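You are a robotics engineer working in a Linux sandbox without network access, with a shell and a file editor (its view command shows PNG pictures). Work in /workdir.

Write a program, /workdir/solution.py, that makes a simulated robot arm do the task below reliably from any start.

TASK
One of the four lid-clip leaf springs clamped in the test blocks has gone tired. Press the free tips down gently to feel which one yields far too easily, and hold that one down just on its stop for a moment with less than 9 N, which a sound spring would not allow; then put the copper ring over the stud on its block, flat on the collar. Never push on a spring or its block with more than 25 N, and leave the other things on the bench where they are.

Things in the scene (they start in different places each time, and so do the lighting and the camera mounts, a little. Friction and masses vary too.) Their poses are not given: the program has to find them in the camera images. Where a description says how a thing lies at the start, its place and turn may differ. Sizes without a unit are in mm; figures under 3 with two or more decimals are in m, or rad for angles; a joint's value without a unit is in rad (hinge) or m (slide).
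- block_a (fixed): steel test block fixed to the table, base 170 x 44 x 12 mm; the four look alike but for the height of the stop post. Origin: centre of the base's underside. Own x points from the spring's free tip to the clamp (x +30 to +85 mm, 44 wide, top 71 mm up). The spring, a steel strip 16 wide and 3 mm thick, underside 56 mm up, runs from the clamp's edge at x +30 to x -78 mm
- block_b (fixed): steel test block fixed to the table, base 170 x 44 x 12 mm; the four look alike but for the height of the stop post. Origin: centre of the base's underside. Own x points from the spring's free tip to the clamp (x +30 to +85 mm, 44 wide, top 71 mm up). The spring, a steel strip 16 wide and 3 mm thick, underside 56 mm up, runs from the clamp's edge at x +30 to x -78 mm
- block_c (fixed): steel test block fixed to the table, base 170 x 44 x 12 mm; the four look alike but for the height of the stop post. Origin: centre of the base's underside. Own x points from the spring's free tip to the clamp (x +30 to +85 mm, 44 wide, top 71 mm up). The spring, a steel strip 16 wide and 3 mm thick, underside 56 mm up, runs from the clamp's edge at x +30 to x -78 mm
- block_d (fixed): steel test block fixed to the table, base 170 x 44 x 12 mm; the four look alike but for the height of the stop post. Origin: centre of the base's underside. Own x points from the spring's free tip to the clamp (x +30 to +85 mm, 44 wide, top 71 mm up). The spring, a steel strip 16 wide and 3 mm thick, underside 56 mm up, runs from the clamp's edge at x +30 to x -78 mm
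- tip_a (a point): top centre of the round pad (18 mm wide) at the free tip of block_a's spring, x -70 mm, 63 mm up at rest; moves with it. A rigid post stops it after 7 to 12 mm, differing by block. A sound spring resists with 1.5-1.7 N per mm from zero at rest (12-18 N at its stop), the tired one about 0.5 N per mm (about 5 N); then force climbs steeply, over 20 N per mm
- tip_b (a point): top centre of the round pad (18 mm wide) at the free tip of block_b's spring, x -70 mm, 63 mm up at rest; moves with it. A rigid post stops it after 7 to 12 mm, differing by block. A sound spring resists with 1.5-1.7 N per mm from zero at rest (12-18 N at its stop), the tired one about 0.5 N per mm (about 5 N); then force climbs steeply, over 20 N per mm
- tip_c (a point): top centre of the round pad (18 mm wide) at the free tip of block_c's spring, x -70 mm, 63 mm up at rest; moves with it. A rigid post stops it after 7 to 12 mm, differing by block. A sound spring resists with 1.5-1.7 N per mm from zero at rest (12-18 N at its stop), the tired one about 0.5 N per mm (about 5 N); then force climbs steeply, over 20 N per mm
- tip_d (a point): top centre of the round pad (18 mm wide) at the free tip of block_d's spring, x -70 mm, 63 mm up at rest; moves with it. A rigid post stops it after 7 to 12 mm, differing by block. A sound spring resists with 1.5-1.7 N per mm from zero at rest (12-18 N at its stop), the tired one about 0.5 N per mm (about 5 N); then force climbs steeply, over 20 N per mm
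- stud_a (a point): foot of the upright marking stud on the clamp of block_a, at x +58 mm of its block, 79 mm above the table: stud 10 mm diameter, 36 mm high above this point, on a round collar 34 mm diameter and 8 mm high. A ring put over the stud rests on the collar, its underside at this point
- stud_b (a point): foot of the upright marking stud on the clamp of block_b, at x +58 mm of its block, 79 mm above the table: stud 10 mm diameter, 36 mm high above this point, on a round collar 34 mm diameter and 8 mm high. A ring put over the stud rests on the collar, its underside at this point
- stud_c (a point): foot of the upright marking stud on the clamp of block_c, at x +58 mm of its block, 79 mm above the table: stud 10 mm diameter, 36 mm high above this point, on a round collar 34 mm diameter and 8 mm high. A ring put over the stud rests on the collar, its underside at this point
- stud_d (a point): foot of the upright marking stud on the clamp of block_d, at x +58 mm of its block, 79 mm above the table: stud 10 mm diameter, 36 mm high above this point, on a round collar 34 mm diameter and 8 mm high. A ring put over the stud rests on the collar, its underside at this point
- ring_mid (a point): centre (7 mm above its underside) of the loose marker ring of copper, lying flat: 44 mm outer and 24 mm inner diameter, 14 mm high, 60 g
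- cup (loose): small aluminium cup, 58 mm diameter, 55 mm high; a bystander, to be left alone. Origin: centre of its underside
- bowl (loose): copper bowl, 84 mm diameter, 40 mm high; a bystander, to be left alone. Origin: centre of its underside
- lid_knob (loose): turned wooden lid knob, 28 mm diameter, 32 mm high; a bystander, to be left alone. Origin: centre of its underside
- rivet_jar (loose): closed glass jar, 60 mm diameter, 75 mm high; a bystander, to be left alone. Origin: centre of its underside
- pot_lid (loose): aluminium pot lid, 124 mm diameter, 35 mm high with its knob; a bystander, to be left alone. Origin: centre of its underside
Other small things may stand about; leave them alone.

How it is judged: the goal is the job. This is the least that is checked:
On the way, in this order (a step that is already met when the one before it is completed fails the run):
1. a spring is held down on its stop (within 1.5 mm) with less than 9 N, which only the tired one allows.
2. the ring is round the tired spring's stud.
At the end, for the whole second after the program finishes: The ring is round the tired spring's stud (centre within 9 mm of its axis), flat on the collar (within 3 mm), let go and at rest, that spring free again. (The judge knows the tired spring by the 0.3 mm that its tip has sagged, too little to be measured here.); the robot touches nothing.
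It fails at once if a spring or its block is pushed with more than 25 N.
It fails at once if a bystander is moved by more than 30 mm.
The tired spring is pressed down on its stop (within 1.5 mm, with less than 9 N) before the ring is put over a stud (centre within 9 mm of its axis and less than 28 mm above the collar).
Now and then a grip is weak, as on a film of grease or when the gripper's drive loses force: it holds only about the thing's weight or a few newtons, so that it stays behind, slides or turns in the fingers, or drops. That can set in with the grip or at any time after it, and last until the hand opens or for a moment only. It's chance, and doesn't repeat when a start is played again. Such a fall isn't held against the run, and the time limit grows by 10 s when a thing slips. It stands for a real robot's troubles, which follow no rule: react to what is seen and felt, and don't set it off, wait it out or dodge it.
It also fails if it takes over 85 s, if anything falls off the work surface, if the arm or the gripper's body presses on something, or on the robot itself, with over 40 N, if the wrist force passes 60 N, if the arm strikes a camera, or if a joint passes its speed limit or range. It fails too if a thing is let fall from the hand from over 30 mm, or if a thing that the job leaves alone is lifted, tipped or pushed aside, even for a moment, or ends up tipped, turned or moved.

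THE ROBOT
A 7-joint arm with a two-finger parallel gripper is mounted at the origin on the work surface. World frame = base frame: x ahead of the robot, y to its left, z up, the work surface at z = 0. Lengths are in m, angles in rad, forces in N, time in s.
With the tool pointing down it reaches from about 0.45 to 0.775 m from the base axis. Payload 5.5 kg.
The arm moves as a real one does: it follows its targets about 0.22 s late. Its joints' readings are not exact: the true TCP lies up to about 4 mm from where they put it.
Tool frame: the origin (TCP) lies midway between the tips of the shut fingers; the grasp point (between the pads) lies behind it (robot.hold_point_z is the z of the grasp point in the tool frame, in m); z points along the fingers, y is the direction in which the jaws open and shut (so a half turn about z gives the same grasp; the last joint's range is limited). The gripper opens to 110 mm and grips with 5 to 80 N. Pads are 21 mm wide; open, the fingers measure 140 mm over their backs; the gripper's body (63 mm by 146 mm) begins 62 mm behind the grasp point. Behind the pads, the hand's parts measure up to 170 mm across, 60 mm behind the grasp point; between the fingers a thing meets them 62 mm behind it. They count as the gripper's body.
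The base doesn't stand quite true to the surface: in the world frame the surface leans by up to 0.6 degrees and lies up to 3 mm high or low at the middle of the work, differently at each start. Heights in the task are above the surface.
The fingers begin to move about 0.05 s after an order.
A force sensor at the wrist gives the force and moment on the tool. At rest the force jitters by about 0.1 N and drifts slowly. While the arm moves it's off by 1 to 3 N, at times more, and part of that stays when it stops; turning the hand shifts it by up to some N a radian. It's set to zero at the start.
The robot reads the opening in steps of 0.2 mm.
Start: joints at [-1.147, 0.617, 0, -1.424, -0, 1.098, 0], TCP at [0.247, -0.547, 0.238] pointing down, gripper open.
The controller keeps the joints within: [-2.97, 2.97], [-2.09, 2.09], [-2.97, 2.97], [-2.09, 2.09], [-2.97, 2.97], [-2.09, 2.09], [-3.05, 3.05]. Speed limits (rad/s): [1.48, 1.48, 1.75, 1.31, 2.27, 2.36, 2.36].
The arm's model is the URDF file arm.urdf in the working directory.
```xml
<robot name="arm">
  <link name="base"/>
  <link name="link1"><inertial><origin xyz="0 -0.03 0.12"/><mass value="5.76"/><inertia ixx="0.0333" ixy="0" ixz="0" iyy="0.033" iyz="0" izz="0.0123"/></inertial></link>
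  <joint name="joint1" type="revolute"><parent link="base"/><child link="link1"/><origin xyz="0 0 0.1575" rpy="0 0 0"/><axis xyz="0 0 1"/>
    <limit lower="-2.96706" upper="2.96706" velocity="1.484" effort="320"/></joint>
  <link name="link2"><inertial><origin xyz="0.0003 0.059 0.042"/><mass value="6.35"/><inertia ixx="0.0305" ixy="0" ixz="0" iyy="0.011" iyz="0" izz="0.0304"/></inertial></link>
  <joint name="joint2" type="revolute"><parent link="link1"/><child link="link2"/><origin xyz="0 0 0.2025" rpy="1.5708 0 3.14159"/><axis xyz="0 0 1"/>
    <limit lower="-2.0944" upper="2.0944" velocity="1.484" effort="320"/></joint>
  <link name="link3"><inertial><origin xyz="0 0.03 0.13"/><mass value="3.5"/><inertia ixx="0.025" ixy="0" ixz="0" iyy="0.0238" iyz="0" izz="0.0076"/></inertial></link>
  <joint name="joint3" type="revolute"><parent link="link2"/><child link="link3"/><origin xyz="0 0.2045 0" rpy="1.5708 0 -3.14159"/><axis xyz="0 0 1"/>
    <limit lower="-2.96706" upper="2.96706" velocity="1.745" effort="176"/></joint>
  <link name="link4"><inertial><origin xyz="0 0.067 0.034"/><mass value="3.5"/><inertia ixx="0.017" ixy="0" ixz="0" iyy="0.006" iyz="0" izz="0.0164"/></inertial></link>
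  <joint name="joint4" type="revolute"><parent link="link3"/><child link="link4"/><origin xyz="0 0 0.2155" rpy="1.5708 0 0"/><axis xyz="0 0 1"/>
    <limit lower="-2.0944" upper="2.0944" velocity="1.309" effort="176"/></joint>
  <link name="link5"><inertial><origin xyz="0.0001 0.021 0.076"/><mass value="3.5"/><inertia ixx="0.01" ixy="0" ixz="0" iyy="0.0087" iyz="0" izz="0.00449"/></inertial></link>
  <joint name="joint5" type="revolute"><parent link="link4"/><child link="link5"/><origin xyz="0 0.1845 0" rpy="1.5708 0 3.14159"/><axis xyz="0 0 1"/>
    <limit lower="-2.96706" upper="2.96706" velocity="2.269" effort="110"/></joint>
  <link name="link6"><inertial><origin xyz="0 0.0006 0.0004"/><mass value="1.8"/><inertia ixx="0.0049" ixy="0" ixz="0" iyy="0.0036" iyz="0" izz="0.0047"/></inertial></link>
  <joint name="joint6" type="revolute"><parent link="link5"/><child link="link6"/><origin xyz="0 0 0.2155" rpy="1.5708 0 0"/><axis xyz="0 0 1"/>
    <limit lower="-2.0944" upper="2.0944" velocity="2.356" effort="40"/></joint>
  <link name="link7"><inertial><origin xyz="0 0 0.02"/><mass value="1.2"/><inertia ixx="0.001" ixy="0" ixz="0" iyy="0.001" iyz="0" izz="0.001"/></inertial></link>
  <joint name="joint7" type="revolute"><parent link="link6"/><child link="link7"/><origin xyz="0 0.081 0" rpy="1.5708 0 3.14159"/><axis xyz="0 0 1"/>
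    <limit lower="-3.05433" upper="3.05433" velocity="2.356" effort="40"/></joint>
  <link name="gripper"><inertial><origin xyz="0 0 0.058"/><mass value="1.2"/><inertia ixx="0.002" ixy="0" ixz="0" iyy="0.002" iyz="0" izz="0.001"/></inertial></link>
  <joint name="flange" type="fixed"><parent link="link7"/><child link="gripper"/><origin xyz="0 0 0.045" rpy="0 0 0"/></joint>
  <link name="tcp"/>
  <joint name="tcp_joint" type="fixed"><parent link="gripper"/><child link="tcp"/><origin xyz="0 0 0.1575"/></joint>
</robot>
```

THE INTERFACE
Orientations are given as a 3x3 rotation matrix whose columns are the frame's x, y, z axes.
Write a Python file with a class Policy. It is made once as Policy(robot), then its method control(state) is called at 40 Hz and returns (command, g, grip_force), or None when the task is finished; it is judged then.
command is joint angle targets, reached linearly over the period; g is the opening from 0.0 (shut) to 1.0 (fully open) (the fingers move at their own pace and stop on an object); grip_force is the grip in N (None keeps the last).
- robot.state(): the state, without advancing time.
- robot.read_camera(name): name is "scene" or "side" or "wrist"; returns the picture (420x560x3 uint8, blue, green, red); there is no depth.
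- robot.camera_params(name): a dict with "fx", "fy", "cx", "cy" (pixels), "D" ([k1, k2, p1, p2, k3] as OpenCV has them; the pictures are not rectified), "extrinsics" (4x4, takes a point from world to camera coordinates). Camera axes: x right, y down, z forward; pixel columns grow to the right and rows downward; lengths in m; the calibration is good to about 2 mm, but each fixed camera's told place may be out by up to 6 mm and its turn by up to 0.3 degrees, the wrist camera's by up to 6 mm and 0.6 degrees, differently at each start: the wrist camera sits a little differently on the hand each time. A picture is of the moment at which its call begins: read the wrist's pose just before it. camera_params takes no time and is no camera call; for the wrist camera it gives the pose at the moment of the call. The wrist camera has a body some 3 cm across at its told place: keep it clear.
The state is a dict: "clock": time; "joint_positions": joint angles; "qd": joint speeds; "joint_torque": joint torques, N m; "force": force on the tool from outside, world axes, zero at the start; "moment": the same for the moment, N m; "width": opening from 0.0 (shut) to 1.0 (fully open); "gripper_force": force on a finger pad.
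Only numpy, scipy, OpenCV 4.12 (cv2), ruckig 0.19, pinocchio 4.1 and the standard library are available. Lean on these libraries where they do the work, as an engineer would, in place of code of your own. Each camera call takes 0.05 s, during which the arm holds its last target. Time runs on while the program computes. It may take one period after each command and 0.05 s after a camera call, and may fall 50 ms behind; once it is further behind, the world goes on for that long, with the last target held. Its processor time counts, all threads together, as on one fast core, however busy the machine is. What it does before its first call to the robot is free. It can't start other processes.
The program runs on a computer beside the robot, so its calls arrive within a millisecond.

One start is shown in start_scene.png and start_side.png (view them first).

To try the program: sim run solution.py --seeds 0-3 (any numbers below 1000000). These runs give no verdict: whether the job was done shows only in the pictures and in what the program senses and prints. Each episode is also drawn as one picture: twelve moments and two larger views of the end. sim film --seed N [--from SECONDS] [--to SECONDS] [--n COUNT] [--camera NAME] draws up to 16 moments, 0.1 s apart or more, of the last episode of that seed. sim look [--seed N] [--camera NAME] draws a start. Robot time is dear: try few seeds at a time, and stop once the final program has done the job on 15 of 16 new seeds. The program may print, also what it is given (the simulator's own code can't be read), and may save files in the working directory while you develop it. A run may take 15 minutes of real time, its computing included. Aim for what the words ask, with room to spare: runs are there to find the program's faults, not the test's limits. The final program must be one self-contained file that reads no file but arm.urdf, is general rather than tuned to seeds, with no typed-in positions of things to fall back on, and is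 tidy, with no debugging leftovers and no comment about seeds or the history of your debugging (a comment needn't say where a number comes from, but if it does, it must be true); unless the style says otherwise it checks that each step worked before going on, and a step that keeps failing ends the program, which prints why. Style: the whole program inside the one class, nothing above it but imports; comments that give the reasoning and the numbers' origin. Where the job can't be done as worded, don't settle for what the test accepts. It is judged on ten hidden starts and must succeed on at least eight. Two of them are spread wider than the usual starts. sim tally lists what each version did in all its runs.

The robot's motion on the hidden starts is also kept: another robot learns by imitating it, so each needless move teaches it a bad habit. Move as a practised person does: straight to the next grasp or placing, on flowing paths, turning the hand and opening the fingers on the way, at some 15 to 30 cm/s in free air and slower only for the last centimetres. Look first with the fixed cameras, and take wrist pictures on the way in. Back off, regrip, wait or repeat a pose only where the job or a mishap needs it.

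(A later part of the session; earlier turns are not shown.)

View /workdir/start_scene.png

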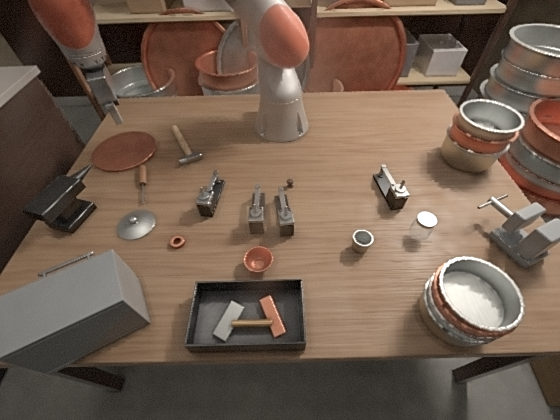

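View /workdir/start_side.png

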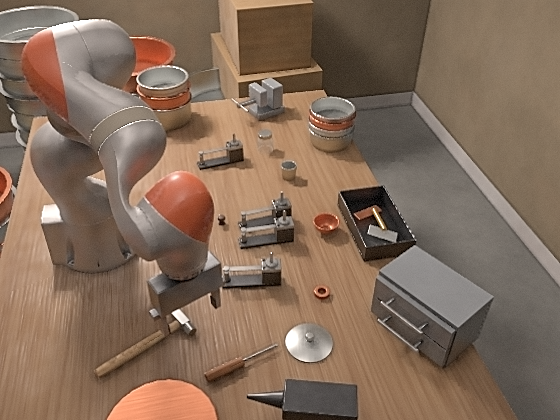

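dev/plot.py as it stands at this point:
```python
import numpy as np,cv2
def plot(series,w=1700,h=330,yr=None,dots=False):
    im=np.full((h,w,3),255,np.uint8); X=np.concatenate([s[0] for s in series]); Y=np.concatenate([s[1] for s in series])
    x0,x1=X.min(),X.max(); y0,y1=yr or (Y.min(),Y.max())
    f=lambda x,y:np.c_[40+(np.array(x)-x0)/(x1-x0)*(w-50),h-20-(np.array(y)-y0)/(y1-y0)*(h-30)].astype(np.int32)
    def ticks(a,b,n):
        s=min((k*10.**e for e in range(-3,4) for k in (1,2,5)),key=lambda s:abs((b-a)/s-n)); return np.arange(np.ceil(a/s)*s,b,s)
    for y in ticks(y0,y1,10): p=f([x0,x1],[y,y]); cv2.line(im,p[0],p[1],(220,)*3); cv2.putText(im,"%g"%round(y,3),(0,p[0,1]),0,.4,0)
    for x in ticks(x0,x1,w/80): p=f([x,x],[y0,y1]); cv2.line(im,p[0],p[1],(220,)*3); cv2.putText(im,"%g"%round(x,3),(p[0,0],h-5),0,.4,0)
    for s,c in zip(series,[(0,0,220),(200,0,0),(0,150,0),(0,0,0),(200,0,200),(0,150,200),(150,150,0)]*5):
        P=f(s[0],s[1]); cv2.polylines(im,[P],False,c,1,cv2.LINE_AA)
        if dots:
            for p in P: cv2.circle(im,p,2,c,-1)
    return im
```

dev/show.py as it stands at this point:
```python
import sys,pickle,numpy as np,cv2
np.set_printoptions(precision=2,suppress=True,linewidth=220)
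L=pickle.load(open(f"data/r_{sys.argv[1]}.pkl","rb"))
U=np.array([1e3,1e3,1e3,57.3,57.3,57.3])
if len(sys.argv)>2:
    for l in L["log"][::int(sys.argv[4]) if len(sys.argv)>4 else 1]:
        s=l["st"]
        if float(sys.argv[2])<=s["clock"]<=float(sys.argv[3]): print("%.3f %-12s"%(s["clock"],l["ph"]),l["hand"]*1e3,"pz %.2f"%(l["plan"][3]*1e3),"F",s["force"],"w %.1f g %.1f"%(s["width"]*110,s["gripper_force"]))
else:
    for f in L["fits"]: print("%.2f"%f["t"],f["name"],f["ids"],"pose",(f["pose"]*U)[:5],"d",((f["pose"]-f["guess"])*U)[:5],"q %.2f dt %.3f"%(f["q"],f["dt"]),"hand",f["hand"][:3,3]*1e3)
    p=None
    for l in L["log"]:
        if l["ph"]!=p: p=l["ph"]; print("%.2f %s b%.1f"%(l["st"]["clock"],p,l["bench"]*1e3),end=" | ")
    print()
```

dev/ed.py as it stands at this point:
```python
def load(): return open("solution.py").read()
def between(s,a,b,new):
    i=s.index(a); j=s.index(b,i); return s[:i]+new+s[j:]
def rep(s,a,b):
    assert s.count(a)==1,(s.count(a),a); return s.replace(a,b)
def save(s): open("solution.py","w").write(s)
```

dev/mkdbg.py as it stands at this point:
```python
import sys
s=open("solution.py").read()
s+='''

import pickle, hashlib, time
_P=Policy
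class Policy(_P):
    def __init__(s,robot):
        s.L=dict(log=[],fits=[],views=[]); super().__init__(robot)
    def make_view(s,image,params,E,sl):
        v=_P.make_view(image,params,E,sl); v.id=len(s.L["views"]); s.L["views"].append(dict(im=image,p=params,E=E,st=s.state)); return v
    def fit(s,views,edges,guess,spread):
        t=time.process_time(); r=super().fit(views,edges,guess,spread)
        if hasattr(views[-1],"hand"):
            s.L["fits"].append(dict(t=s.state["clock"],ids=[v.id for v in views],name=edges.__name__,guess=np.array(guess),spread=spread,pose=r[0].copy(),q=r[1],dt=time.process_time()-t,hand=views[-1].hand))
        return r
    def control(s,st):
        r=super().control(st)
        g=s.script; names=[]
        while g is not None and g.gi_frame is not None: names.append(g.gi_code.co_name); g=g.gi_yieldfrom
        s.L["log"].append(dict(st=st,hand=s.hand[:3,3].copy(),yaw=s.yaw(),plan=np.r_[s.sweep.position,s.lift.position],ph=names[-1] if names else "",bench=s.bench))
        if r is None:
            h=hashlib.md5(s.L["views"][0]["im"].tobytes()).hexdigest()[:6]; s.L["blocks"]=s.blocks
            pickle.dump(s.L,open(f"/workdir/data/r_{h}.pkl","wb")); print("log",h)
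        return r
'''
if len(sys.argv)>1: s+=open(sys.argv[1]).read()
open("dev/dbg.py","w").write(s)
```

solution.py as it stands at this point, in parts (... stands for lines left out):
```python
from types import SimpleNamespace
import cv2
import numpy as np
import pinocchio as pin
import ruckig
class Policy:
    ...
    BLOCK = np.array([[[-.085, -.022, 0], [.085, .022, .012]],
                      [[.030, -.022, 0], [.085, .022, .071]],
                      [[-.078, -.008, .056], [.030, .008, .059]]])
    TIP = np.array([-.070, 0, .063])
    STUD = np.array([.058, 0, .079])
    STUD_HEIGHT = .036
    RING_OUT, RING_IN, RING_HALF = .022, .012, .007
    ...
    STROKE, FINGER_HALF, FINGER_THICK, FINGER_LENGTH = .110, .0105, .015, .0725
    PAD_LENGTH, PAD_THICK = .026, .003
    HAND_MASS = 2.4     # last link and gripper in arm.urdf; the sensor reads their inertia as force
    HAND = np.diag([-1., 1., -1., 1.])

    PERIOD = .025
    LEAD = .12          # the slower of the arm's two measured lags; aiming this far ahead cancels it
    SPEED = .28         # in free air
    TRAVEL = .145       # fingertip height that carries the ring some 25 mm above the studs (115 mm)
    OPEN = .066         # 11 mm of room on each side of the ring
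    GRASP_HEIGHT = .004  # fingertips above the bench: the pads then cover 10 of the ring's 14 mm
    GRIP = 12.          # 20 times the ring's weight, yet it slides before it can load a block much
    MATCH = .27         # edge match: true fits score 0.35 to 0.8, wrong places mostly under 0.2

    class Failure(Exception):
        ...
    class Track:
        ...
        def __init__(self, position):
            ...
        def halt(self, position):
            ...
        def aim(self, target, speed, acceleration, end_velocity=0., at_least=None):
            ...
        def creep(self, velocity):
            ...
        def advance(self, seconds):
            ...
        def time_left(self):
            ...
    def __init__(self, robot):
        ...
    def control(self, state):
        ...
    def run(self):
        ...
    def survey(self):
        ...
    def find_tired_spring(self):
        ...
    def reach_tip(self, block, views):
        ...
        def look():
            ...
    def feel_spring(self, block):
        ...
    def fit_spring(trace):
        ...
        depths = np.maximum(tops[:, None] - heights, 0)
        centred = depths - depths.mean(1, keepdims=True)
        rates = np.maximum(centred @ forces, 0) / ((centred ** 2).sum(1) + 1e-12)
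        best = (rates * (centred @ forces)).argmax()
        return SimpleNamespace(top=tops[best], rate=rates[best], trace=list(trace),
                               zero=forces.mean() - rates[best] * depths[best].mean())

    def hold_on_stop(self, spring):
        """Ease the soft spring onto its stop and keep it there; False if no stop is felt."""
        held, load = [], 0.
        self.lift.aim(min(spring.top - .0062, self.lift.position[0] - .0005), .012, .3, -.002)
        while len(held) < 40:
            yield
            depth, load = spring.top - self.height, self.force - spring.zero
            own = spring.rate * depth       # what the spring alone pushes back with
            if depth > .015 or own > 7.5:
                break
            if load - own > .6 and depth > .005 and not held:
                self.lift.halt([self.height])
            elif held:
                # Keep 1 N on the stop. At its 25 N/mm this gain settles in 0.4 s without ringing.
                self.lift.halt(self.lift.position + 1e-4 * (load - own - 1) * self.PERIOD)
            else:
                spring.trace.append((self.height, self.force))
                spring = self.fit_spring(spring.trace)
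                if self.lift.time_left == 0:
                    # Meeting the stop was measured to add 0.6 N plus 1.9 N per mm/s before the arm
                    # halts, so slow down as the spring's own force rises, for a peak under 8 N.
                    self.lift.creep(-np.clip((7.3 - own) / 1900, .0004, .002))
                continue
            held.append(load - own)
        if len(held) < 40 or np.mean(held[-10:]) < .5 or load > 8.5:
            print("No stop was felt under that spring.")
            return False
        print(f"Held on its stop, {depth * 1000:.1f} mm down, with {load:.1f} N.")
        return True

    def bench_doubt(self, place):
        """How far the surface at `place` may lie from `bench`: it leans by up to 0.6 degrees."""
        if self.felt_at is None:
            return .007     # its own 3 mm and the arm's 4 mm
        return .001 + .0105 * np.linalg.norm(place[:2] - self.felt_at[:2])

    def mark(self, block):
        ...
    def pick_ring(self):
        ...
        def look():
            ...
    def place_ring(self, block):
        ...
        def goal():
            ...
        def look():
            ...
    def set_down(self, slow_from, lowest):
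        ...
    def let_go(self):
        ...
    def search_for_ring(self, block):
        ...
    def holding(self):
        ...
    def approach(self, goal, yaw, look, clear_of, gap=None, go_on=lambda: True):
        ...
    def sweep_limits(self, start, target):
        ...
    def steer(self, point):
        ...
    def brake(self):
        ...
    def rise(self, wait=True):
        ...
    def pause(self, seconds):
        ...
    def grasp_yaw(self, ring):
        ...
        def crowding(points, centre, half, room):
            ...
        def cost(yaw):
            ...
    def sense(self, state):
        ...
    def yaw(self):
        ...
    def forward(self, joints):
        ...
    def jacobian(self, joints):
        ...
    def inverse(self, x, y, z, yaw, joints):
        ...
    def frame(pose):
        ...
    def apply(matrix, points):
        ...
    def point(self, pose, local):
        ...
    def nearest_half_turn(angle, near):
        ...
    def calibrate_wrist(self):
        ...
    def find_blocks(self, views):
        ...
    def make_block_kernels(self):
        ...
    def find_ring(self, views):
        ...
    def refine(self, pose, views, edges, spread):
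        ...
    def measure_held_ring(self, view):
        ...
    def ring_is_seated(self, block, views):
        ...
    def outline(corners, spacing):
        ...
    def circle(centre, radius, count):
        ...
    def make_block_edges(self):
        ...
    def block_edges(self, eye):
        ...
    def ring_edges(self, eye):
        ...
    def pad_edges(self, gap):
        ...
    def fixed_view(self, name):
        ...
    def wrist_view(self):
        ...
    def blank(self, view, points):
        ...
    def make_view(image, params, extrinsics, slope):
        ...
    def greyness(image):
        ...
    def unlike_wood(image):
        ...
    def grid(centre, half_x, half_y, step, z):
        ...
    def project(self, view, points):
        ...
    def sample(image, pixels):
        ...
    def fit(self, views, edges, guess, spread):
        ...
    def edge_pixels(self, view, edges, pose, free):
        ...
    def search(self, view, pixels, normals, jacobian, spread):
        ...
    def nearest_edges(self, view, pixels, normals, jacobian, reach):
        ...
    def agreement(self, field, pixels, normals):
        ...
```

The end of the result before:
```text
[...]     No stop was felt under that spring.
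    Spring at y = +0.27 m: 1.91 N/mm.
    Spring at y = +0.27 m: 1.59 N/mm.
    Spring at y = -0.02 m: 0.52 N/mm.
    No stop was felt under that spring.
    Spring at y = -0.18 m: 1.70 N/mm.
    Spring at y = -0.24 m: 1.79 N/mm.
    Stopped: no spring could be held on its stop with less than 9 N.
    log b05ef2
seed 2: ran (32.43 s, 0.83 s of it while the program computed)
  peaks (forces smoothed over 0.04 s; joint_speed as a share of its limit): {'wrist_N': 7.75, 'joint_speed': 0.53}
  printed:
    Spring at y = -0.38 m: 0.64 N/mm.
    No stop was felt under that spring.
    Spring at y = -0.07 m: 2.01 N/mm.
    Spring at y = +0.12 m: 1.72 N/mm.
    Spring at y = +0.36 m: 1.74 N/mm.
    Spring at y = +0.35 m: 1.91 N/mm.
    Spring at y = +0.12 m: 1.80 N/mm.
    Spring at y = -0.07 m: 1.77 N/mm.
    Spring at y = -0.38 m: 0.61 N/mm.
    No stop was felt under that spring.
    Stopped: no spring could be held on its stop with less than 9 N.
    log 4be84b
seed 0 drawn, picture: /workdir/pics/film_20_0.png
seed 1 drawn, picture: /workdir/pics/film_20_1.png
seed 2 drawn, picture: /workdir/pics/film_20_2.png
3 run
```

```bash
cd /workdir; cat > dev/f2.py <<'E'
import sys,pickle,numpy as np,cv2
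sys.path.insert(0,"dev"); from plot import plot
ims=[]
for h in sys.argv[1:]:
    L=pickle.load(open(f"data/r_{h}.pkl","rb"))["log"]
    t=np.array([l["st"]["clock"] for l in L]); F=np.array([l["st"]["force"][2] for l in L]); z=np.array([l["hand"][2] for l in L]); g=np.array([l["st"]["gripper_force"] for l in L])
    ph=np.array([l["ph"] for l in L]); i=np.flatnonzero(ph=="hold_on_stop")[0]; j=i+np.flatnonzero(ph[i:]!="hold_on_stop")[0]
    s=slice(i-35,j+5); ims.append(np.hstack([plot([(t[s],F[s]),(t[s],2*g[s]),(t[s],(z[s]-.055)*500)],w=1100,yr=(-2,10)),plot([(-z[s]*1e3,F[s]),(-z[s]*1e3,2*g[s])],w=700,yr=(-2,10))]))
    print(h,"gaps",[(round(a,2),round(b,3)) for a,b in zip(t,np.diff(t)) if b>.08])
cv2.imwrite("pics/a.png",np.vstack(ims))
E
python3 dev/f2.py 7e2834 b05ef2 4be84b;  for h in 7e2834 b05ef2 4be84b; do python3 dev/show.py $h; done
```

View /workdir/pics/a.png

```text
7e2834 gaps [(np.float64(0.0), np.float64(0.483)), (np.float64(4.26), np.float64(0.125))]
b05ef2 gaps [(np.float64(0.0), np.float64(0.942)), (np.float64(7.27), np.float64(0.125))]
4be84b gaps [(np.float64(0.0), np.float64(1.008))]
1.73 block_edges [3] pose [ 459.62 -189.96   -1.92  -15.64    0.  ] d [ 3.31 -2.8  -1.92 -0.3   0.  ] q 0.68 dt 0.064 hand [ 349.2  -279.18  158.62]
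1.98 block_edges [3, 4] pose [ 459.39 -191.61   -0.01  -15.69    0.  ] d [-0.23 -1.65  1.91 -0.05  0.  ] q 0.48 dt 0.098 hand [ 372.12 -220.41  145.94]
4.26 block_edges [5] pose [ 587.4  -118.19    2.08    4.27    0.  ] d [0. 0. 0. 0. 0.] q 0.00 dt 0.008 hand [ 411.46 -166.27  135.13]
4.56 block_edges [6] pose [ 593.94 -121.78    0.95    4.22    0.  ] d [ 6.54 -3.59 -1.13 -0.05  0.  ] q 0.54 dt 0.024 hand [ 471.33 -142.96  147.93]
6.73 block_edges [7] pose [579.18   5.98   1.79 -12.2    0.  ] d [ 6.28 -4.84 -0.28  0.37  0.  ] q 0.63 dt 0.148 hand [519.63 -91.12 143.5 ]
6.98 block_edges [7, 8] pose [579.24   5.7    2.06 -12.22   0.  ] d [ 0.07 -0.28  0.27 -0.02  0.  ] q 0.50 dt 0.024 hand [514.48 -30.88 147.17]
13.43 block_edges [9] pose [444.27 437.89  -0.07  -9.51   0.  ] d [11.05 -8.24 -2.94  0.27  0.  ] q 0.53 dt 0.036 hand [403.61 345.21 147.89]
13.68 block_edges [9, 10] pose [445.27 437.17  -6.09  -9.54   0.  ] d [ 1.   -0.72 -6.02 -0.03  0.  ] q 0.49 dt 0.044 hand [384.14 403.69 147.91]
15.78 block_edges [11] pose [441.96 435.64   0.22  -9.15   0.  ] d [-3.32 -1.54 -5.18  0.39  0.  ] q 0.58 dt 0.036 hand [376.78 449.42 130.48]
15.86 block_edges [11, 12] pose [442.02 435.67  -0.64  -9.18   0.  ] d [ 0.07  0.03 -0.86 -0.03  0.  ] q 0.58 dt 0.044 hand [376.75 449.39 142.23]
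18.96 block_edges [13] pose [580.96   7.47   5.04 -12.2    0.  ] d [ 1.72  1.77 -0.5   0.02  0.  ] q 0.66 dt 0.024 hand [475.29 134.88 150.56]
19.21 block_edges [13, 14] pose [580.22   5.5    1.19 -12.32   0.  ] d [-0.74 -1.97 -3.86 -0.13  0.  ] q 0.71 dt 0.032 hand [495.06  74.92 150.56]
25.03 block_edges [15] pose [ 594.54 -122.52   -0.27    4.31    0.  ] d [ 0.6  -0.74 -2.94  0.09  0.  ] q 0.65 dt 0.048 hand [516.65  -9.46 141.72]
25.28 block_edges [15, 16] pose [ 594.82 -121.99    0.9     4.1     0.  ] d [ 0.28  0.53  1.17 -0.21  0.  ] q 0.65 dt 0.068 hand [520.42 -70.27 147.79]
27.46 block_edges [17] pose [ 459.22 -193.41   -1.8   -15.29    0.  ] d [-0.18 -1.8  -3.83  0.4   0.  ] q 0.57 dt 0.032 hand [ 502.56 -135.57  139.37]
27.71 block_edges [17, 18] pose [ 460.1  -194.47   -7.37  -15.2     0.  ] d [ 0.88 -1.06 -5.56  0.09  0.  ] q 0.55 dt 0.056 hand [ 445.59 -156.2   147.51]
0.00 approach b0.0 | 2.06 feel_spring b0.0 | 3.66 approach b2.1 | 4.63 feel_spring b2.1 | 6.06 approach b2.1 | 7.06 feel_spring b2.1 | 8.41 hold_on_stop b2.9 | 11.66 approach b2.9 | 13.76 feel_spring b2.9 | 15.23 approach b5.4 | 15.93 feel_spring b5.4 | 17.23 approach b5.5 | 19.28 feel_spring b5.5 | 21.21 hold_on_stop b2.7 | 24.38 approach b2.7 | 25.36 feel_spring b2.7 | 26.83 approach b2.0 | 27.78 feel_spring b2.0 | 29.21 rise b1.9 | 29.91  b1.9 | 
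1.99 block_edges [3] pose [ 483.98 -242.28   -0.83   -1.91    0.  ] d [-4.38 -0.51 -0.83 -0.29  0.  ] q 0.50 dt 0.080 hand [ 360.66 -346.45  161.29]
2.24 block_edges [3, 4] pose [ 483.81 -242.34   -1.89   -2.06    0.  ] d [-0.17 -0.07 -1.06 -0.15  0.  ] q 0.38 dt 0.204 hand [ 390.34 -290.72  146.2 ]
4.72 block_edges [5] pose [ 632.05 -173.06    0.8    -1.8     0.  ] d [0. 0. 0. 0. 0.] q 0.00 dt 0.000 hand [ 453.11 -223.22  143.05]
4.97 block_edges [6] pose [ 627.76 -174.8    -3.75   -3.13    0.  ] d [-4.29 -1.74 -4.55 -1.33  0.  ] q 0.56 dt 0.127 hand [ 513.72 -195.24  145.95]
7.27 block_edges [7] pose [560.98 -15.28  -4.77   1.22   0.  ] d [-3.26  1.87 -4.66  0.76  0.  ] q 0.47 dt 0.032 hand [ 540.38 -125.42  143.74]
7.57 block_edges [7, 8] pose [560.83 -16.42  -3.94   1.26   0.  ] d [-0.15 -1.14  0.83  0.04  0.  ] q 0.43 dt 0.025 hand [513.42 -63.72 145.01]
13.62 block_edges [9] pose [500.73 275.47  -3.91  15.18   0.  ] d [-1.42  4.56 -4.39  0.22  0.  ] q 0.62 dt 0.024 hand [461.34 132.3  145.53]
13.87 block_edges [9, 10] pose [501.36 274.31  -2.72  15.06   0.  ] d [ 0.63 -1.15  1.19 -0.11  0.  ] q 0.63 dt 0.024 hand [448.65 195.8  145.51]
15.99 block_edges [11] pose [503.32 274.45   0.08  15.31   0.  ] d [ 1.96  0.14 -0.38  0.25  0.  ] q 0.51 dt 0.032 hand [434.55 256.59 120.58]
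16.07 block_edges [11, 12] pose [503.45 274.44   0.28  15.28   0.  ] d [ 0.12 -0.01  0.21 -0.03  0.  ] q 0.50 dt 0.028 hand [434.56 256.59 134.08]
18.52 block_edges [13] pose [562.44 -18.84  -3.79   1.44   0.  ] d [ 1.62 -2.42 -4.56  0.18  0.  ] q 0.63 dt 0.030 hand [468.87  99.04 145.81]
18.77 block_edges [13, 14] pose [562.79 -17.55  -1.95   1.57   0.  ] d [0.35 1.3  1.84 0.12 0.  ] q 0.63 dt 0.068 hand [481.17  36.13 145.79]
24.47 block_edges [15] pose [ 628.83 -176.47   -3.9    -2.83    0.  ] d [ 1.06 -1.67 -4.01  0.29  0.  ] q 0.62 dt 0.028 hand [510.98 -57.9  142.39]
24.72 block_edges [15, 16] pose [ 628.42 -176.01   -3.51   -2.97    0.  ] d [-0.41  0.45  0.39 -0.13  0.  ] q 0.71 dt 0.124 hand [ 535.68 -115.75  145.2 ]
26.94 block_edges [17] pose [ 485.   -244.44   -2.64   -1.84    0.  ] d [ 1.19 -2.1  -2.71  0.22  0.  ] q 0.52 dt 0.034 hand [ 520.95 -191.24  143.1 ]
27.19 block_edges [17, 18] pose [ 485.16 -244.06   -2.32   -1.94    0.  ] d [ 0.16  0.39  0.32 -0.1   0.  ] q 0.55 dt 0.044 hand [ 464.37 -218.62  145.28]
0.00 approach b0.0 | 2.32 feel_spring b0.0 | 4.02 approach b0.8 | 5.04 feel_spring b0.8 | 6.54 approach b-0.1 | 7.64 feel_spring b-0.1 | 9.12 hold_on_stop b0.5 | 12.52 approach b0.5 | 13.94 feel_spring b0.5 | 15.47 approach b0.5 | 16.14 feel_spring b0.5 | 17.39 approach b0.8 | 18.84 feel_spring b0.8 | 20.49 hold_on_stop b0.1 | 23.77 approach b0.1 | 24.79 feel_spring b0.1 | 26.24 approach b0.1 | 27.27 feel_spring b0.1 | 28.62 rise b1.1 | 29.32  b1.1 | 
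1.53 block_edges [3] pose [ 380.43 -381.95   -4.35  -12.02    0.  ] d [-8.15 -8.62 -4.35 -0.31  0.  ] q 0.58 dt 0.164 hand [ 278.74 -470.27  189.52]
1.78 block_edges [3, 4] pose [ 381.41 -382.32   -4.28  -12.15    0.  ] d [ 0.97 -0.37  0.08 -0.13  0.  ] q 0.50 dt 0.024 hand [ 300.33 -412.32  154.18]
9.06 block_edges [5] pose [535.5  -69.18  -2.93 -14.97   0.  ] d [-2.49 -8.31  0.27 -0.38  0.  ] q 0.65 dt 0.028 hand [ 417.89 -154.79  141.82]
9.31 block_edges [5, 6] pose [535.53 -70.09  -2.3  -15.3    0.  ] d [ 0.03 -0.91  0.63 -0.33  0.  ] q 0.46 dt 0.108 hand [444.76 -98.99 141.82]
11.73 block_edges [7] pose [587.27 117.47  -0.68 -13.75   0.  ] d [-0.77 -9.31  0.56 -0.17  0.  ] q 0.63 dt 0.031 hand [490.88  28.19 143.68]
11.98 block_edges [7, 8] pose [587.36 117.12  -0.28 -13.92   0.  ] d [ 0.09 -0.34  0.39 -0.17  0.  ] q 0.46 dt 0.044 hand [506.55  87.81 143.82]
14.41 block_edges [9] pose [554.4  356.15   0.85   4.88   0.  ] d [ 1.62 -8.78  0.46  2.15  0.  ] q 0.61 dt 0.032 hand [503.06 243.73 145.45]
14.66 block_edges [9, 10] pose [554.68 355.91   1.5    4.92   0.  ] d [ 0.27 -0.24  0.65  0.04  0.  ] q 0.43 dt 0.028 hand [494.3  304.36 145.43]
16.73 block_edges [11] pose [552.58 353.8   -2.22   3.35   0.  ] d [-2.1  -2.11 -4.17 -1.57  0.  ] q 0.47 dt 0.036 hand [485.61 350.39 127.05]
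16.81 block_edges [11, 12] pose [552.54 353.68  -3.42   3.25   0.  ] d [-0.04 -0.11 -1.2  -0.1   0.  ] q 0.50 dt 0.040 hand [485.57 350.36 138.8 ]
19.08 block_edges [13] pose [587.05 112.85   1.49 -16.79   0.  ] d [-0.31 -4.27 -0.39 -2.87  0.  ] q 0.64 dt 0.044 hand [500.36 253.82 146.97]
19.33 block_edges [13, 14] pose [587.22 115.43  -1.3  -13.98   0.  ] d [ 0.17  2.59 -2.78  2.81  0.  ] q 0.66 dt 0.040 hand [510.57 190.81 146.92]
21.81 block_edges [15] pose [536.02 -71.16  -0.68 -15.19   0.  ] d [ 0.49 -1.07 -1.04  0.11  0.  ] q 0.60 dt 0.032 hand [502.01  64.94 145.22]
22.06 block_edges [15, 16] pose [536.05 -71.42  -1.1  -15.14   0.  ] d [ 0.03 -0.26 -0.42  0.05  0.  ] q 0.54 dt 0.140 hand [484.92   3.41 145.44]
25.08 block_edges [17] pose [ 383.55 -382.58   -1.66  -11.66    0.  ] d [ 2.15 -0.26 -0.71  0.49  0.  ] q 0.60 dt 0.032 hand [ 367.86 -260.15  144.07]
25.33 block_edges [17, 18] pose [ 382.7  -383.38   -3.36  -11.7     0.  ] d [-0.85 -0.8  -1.7  -0.04  0.  ] q 0.62 dt 0.044 hand [ 339.94 -317.12  144.08]
0.00 approach b0.0 | 1.86 feel_spring b0.0 | 3.93 hold_on_stop b-3.2 | 7.66 approach b-3.2 | 9.38 feel_spring b-3.2 | 10.88 approach b-1.2 | 12.06 feel_spring b-1.2 | 13.46 approach b0.4 | 14.73 feel_spring b0.4 | 16.18 approach b2.0 | 16.88 feel_spring b2.0 | 18.18 approach b1.9 | 19.41 feel_spring b1.9 | 21.01 approach b0.4 | 22.13 feel_spring b0.4 | 23.71 approach b-0.9 | 25.41 feel_spring b-0.9 | 27.26 hold_on_stop b-3.8 | 30.43 rise b-3.8 | 31.13  b-3.8 |
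```

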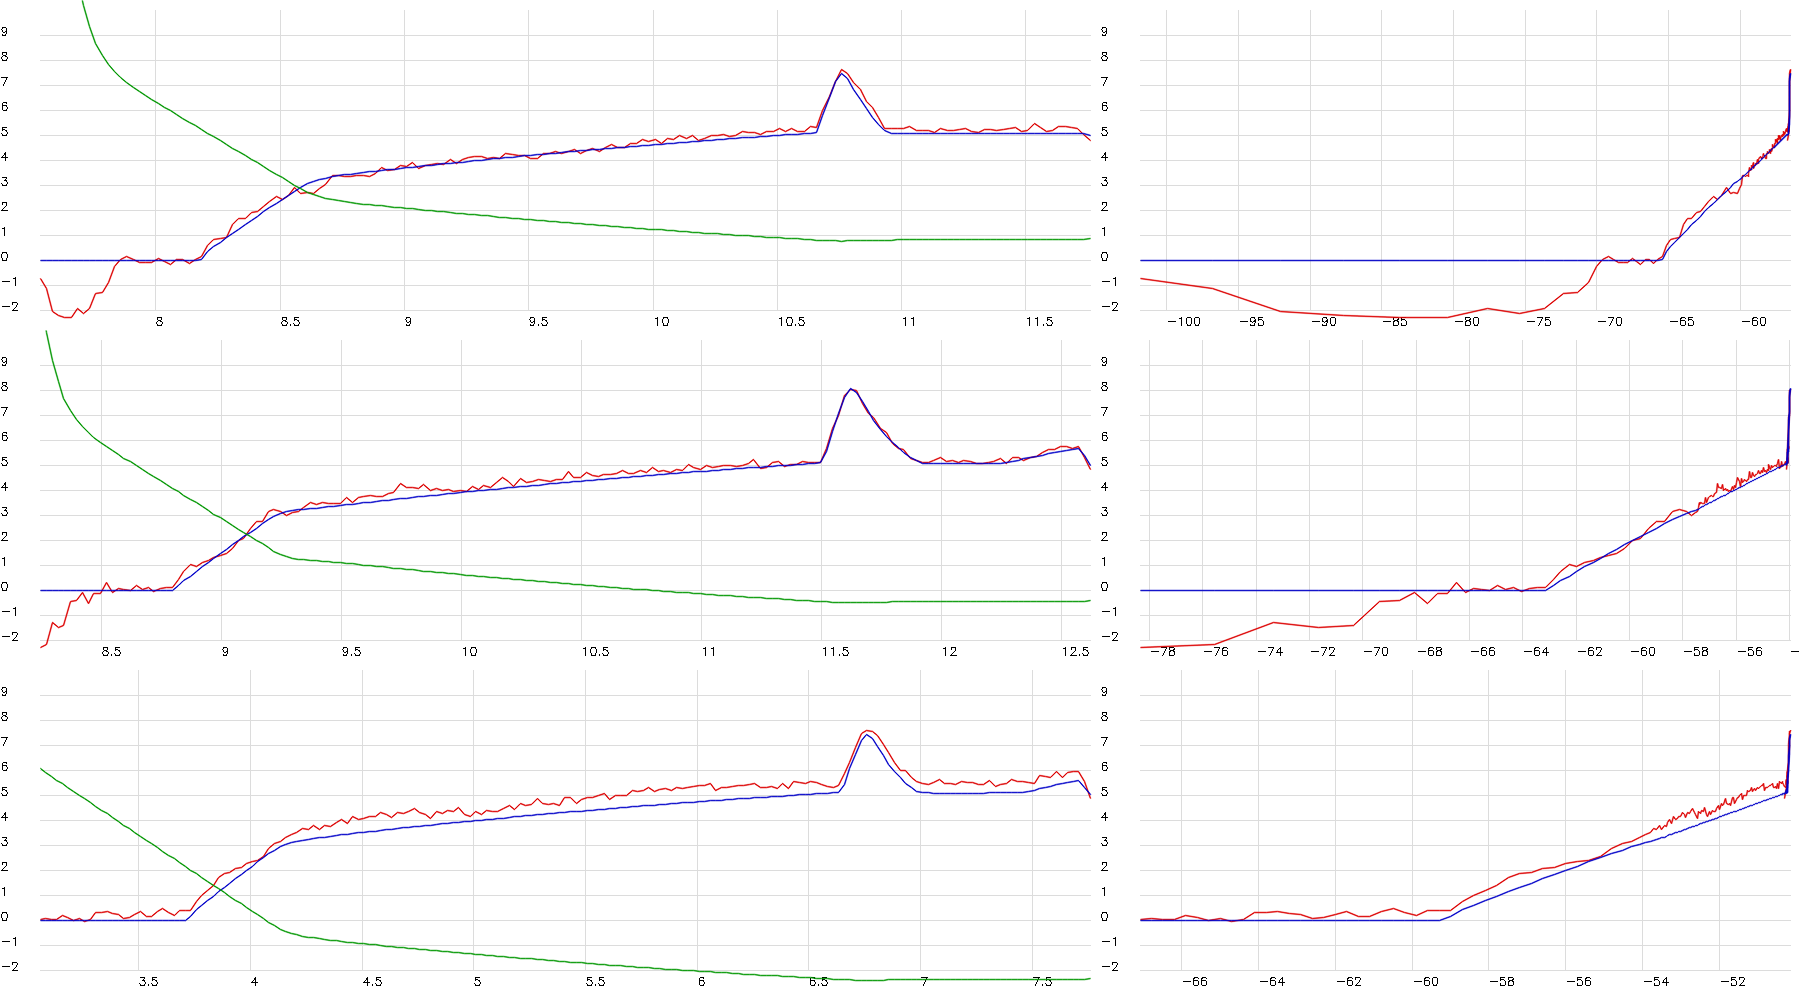

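```bash
cd /workdir; cat > dev/e2.py <<'E'
from ed import *
s=load()
s=between(s,"    def hold_on_stop","    def bench_doubt",'''    def hold_on_stop(self, spring):
        """Ease the soft spring onto its stop and keep it there; False if no stop is felt."""
        # No stop is nearer than 7 mm, so the first 6 go at the probing speed.
        self.lift.aim(min(spring.top - .0062, self.lift.position[0] - .0005), .012, .3, -.0016)
        held, since_met = 0., None
        while held < .8:
            yield
            depth, load = spring.top - self.height, self.force - spring.zero
            own = spring.rate * depth       # what the spring alone pushes back with
            if depth > .0145 or own > 7.5 or (since_met or 0) > 4:
                print("No stop was felt under that spring.")
                return False
            if since_met is not None:
                since_met += self.PERIOD
                held = held + self.PERIOD if own + .3 < load < 8.5 else 0.
                if since_met > .25:
                    # Keep 1 N on the stop. At its 25 N/mm this gain settles in 0.4 s without ringing.
                    self.lift.halt(self.lift.position + 1e-4 * (load - own - 1) * self.PERIOD)
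            elif load - own > .6 and depth > .005:
                self.lift.halt([self.height - self.GIVE * load])
                since_met = 0.
            else:
                spring = self.fit_spring(spring.trace + [(self.height, self.force)])
                if self.lift.time_left == 0:
                    # Meeting the stop was measured to add about 0.6 N plus 2 N per mm/s before the
                    # arm halts, so slow down as the spring's own force rises, for a peak under 8 N.
                    self.lift.creep(-np.clip((7 - own) / 2000, .0004, .0016))
        print(f"Held on its stop, {depth * 1000:.1f} mm down, with {load:.1f} N.")
        return True

''')
s=rep(s,'''    SPEED = .28''','''    GIVE = 1e-5         # m per N by which the arm was measured to yield to a push from below
    SPEED = .28''')
save(s)
E
python3 dev/e2.py; python3 dev/mkdbg.py; sim run dev/dbg.py --seeds 0-2
```

```text
seed 0: ran (20.48 s, 0.78 s of it while the program computed)
  peaks (forces smoothed over 0.04 s; joint_speed as a share of its limit): {'wrist_N': 7.38, 'joint_speed': 0.51}
  printed:
    Spring at y = -0.19 m: 1.91 N/mm.
    Spring at y = -0.12 m: 1.88 N/mm.
    Spring at y = +0.01 m: 0.61 N/mm.
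    Held on its stop, 8.7 mm down, with 6.3 N.
    The ring is on the collar, 0.6 mm off the stud's axis.
    log 7e2834
seed 1: ran (28.56 s, 0.68 s of it while the program computed)
  peaks (forces smoothed over 0.04 s; joint_speed as a share of its limit): {'wrist_N': 39.2, 'joint_speed': 0.5}
  printed:
    Spring at y = -0.24 m: 1.76 N/mm.
    Spring at y = -0.17 m: 1.84 N/mm.
    Spring at y = -0.02 m: 0.64 N/mm.
    Held on its stop, 9.1 mm down, with 5.8 N.
    The grasp missed the ring.
    The grasp missed the ring.
    The grasp missed the ring.
    The grasp missed the ring.
    The grasp missed the ring.
    Stopped: the ring could not be put on the collar in five tries.
    log b05ef2
seed 2: ran (17.25 s, 0.75 s of it while the program computed)
  peaks (forces smoothed over 0.04 s; joint_speed as a share of its limit): {'wrist_N': 9.15, 'joint_speed': 0.54}
  printed:
    Spring at y = -0.38 m: 0.60 N/mm.
    Held on its stop, 10.0 mm down, with 6.5 N.
    The ring is on the collar, 0.7 mm off the stud's axis.
    log 4be84b
seed 0 drawn, picture: /workdir/pics/film_23_0.png
seed 1 drawn, picture: /workdir/pics/film_23_1.png
seed 2 drawn, picture: /workdir/pics/film_23_2.png
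3 run
```

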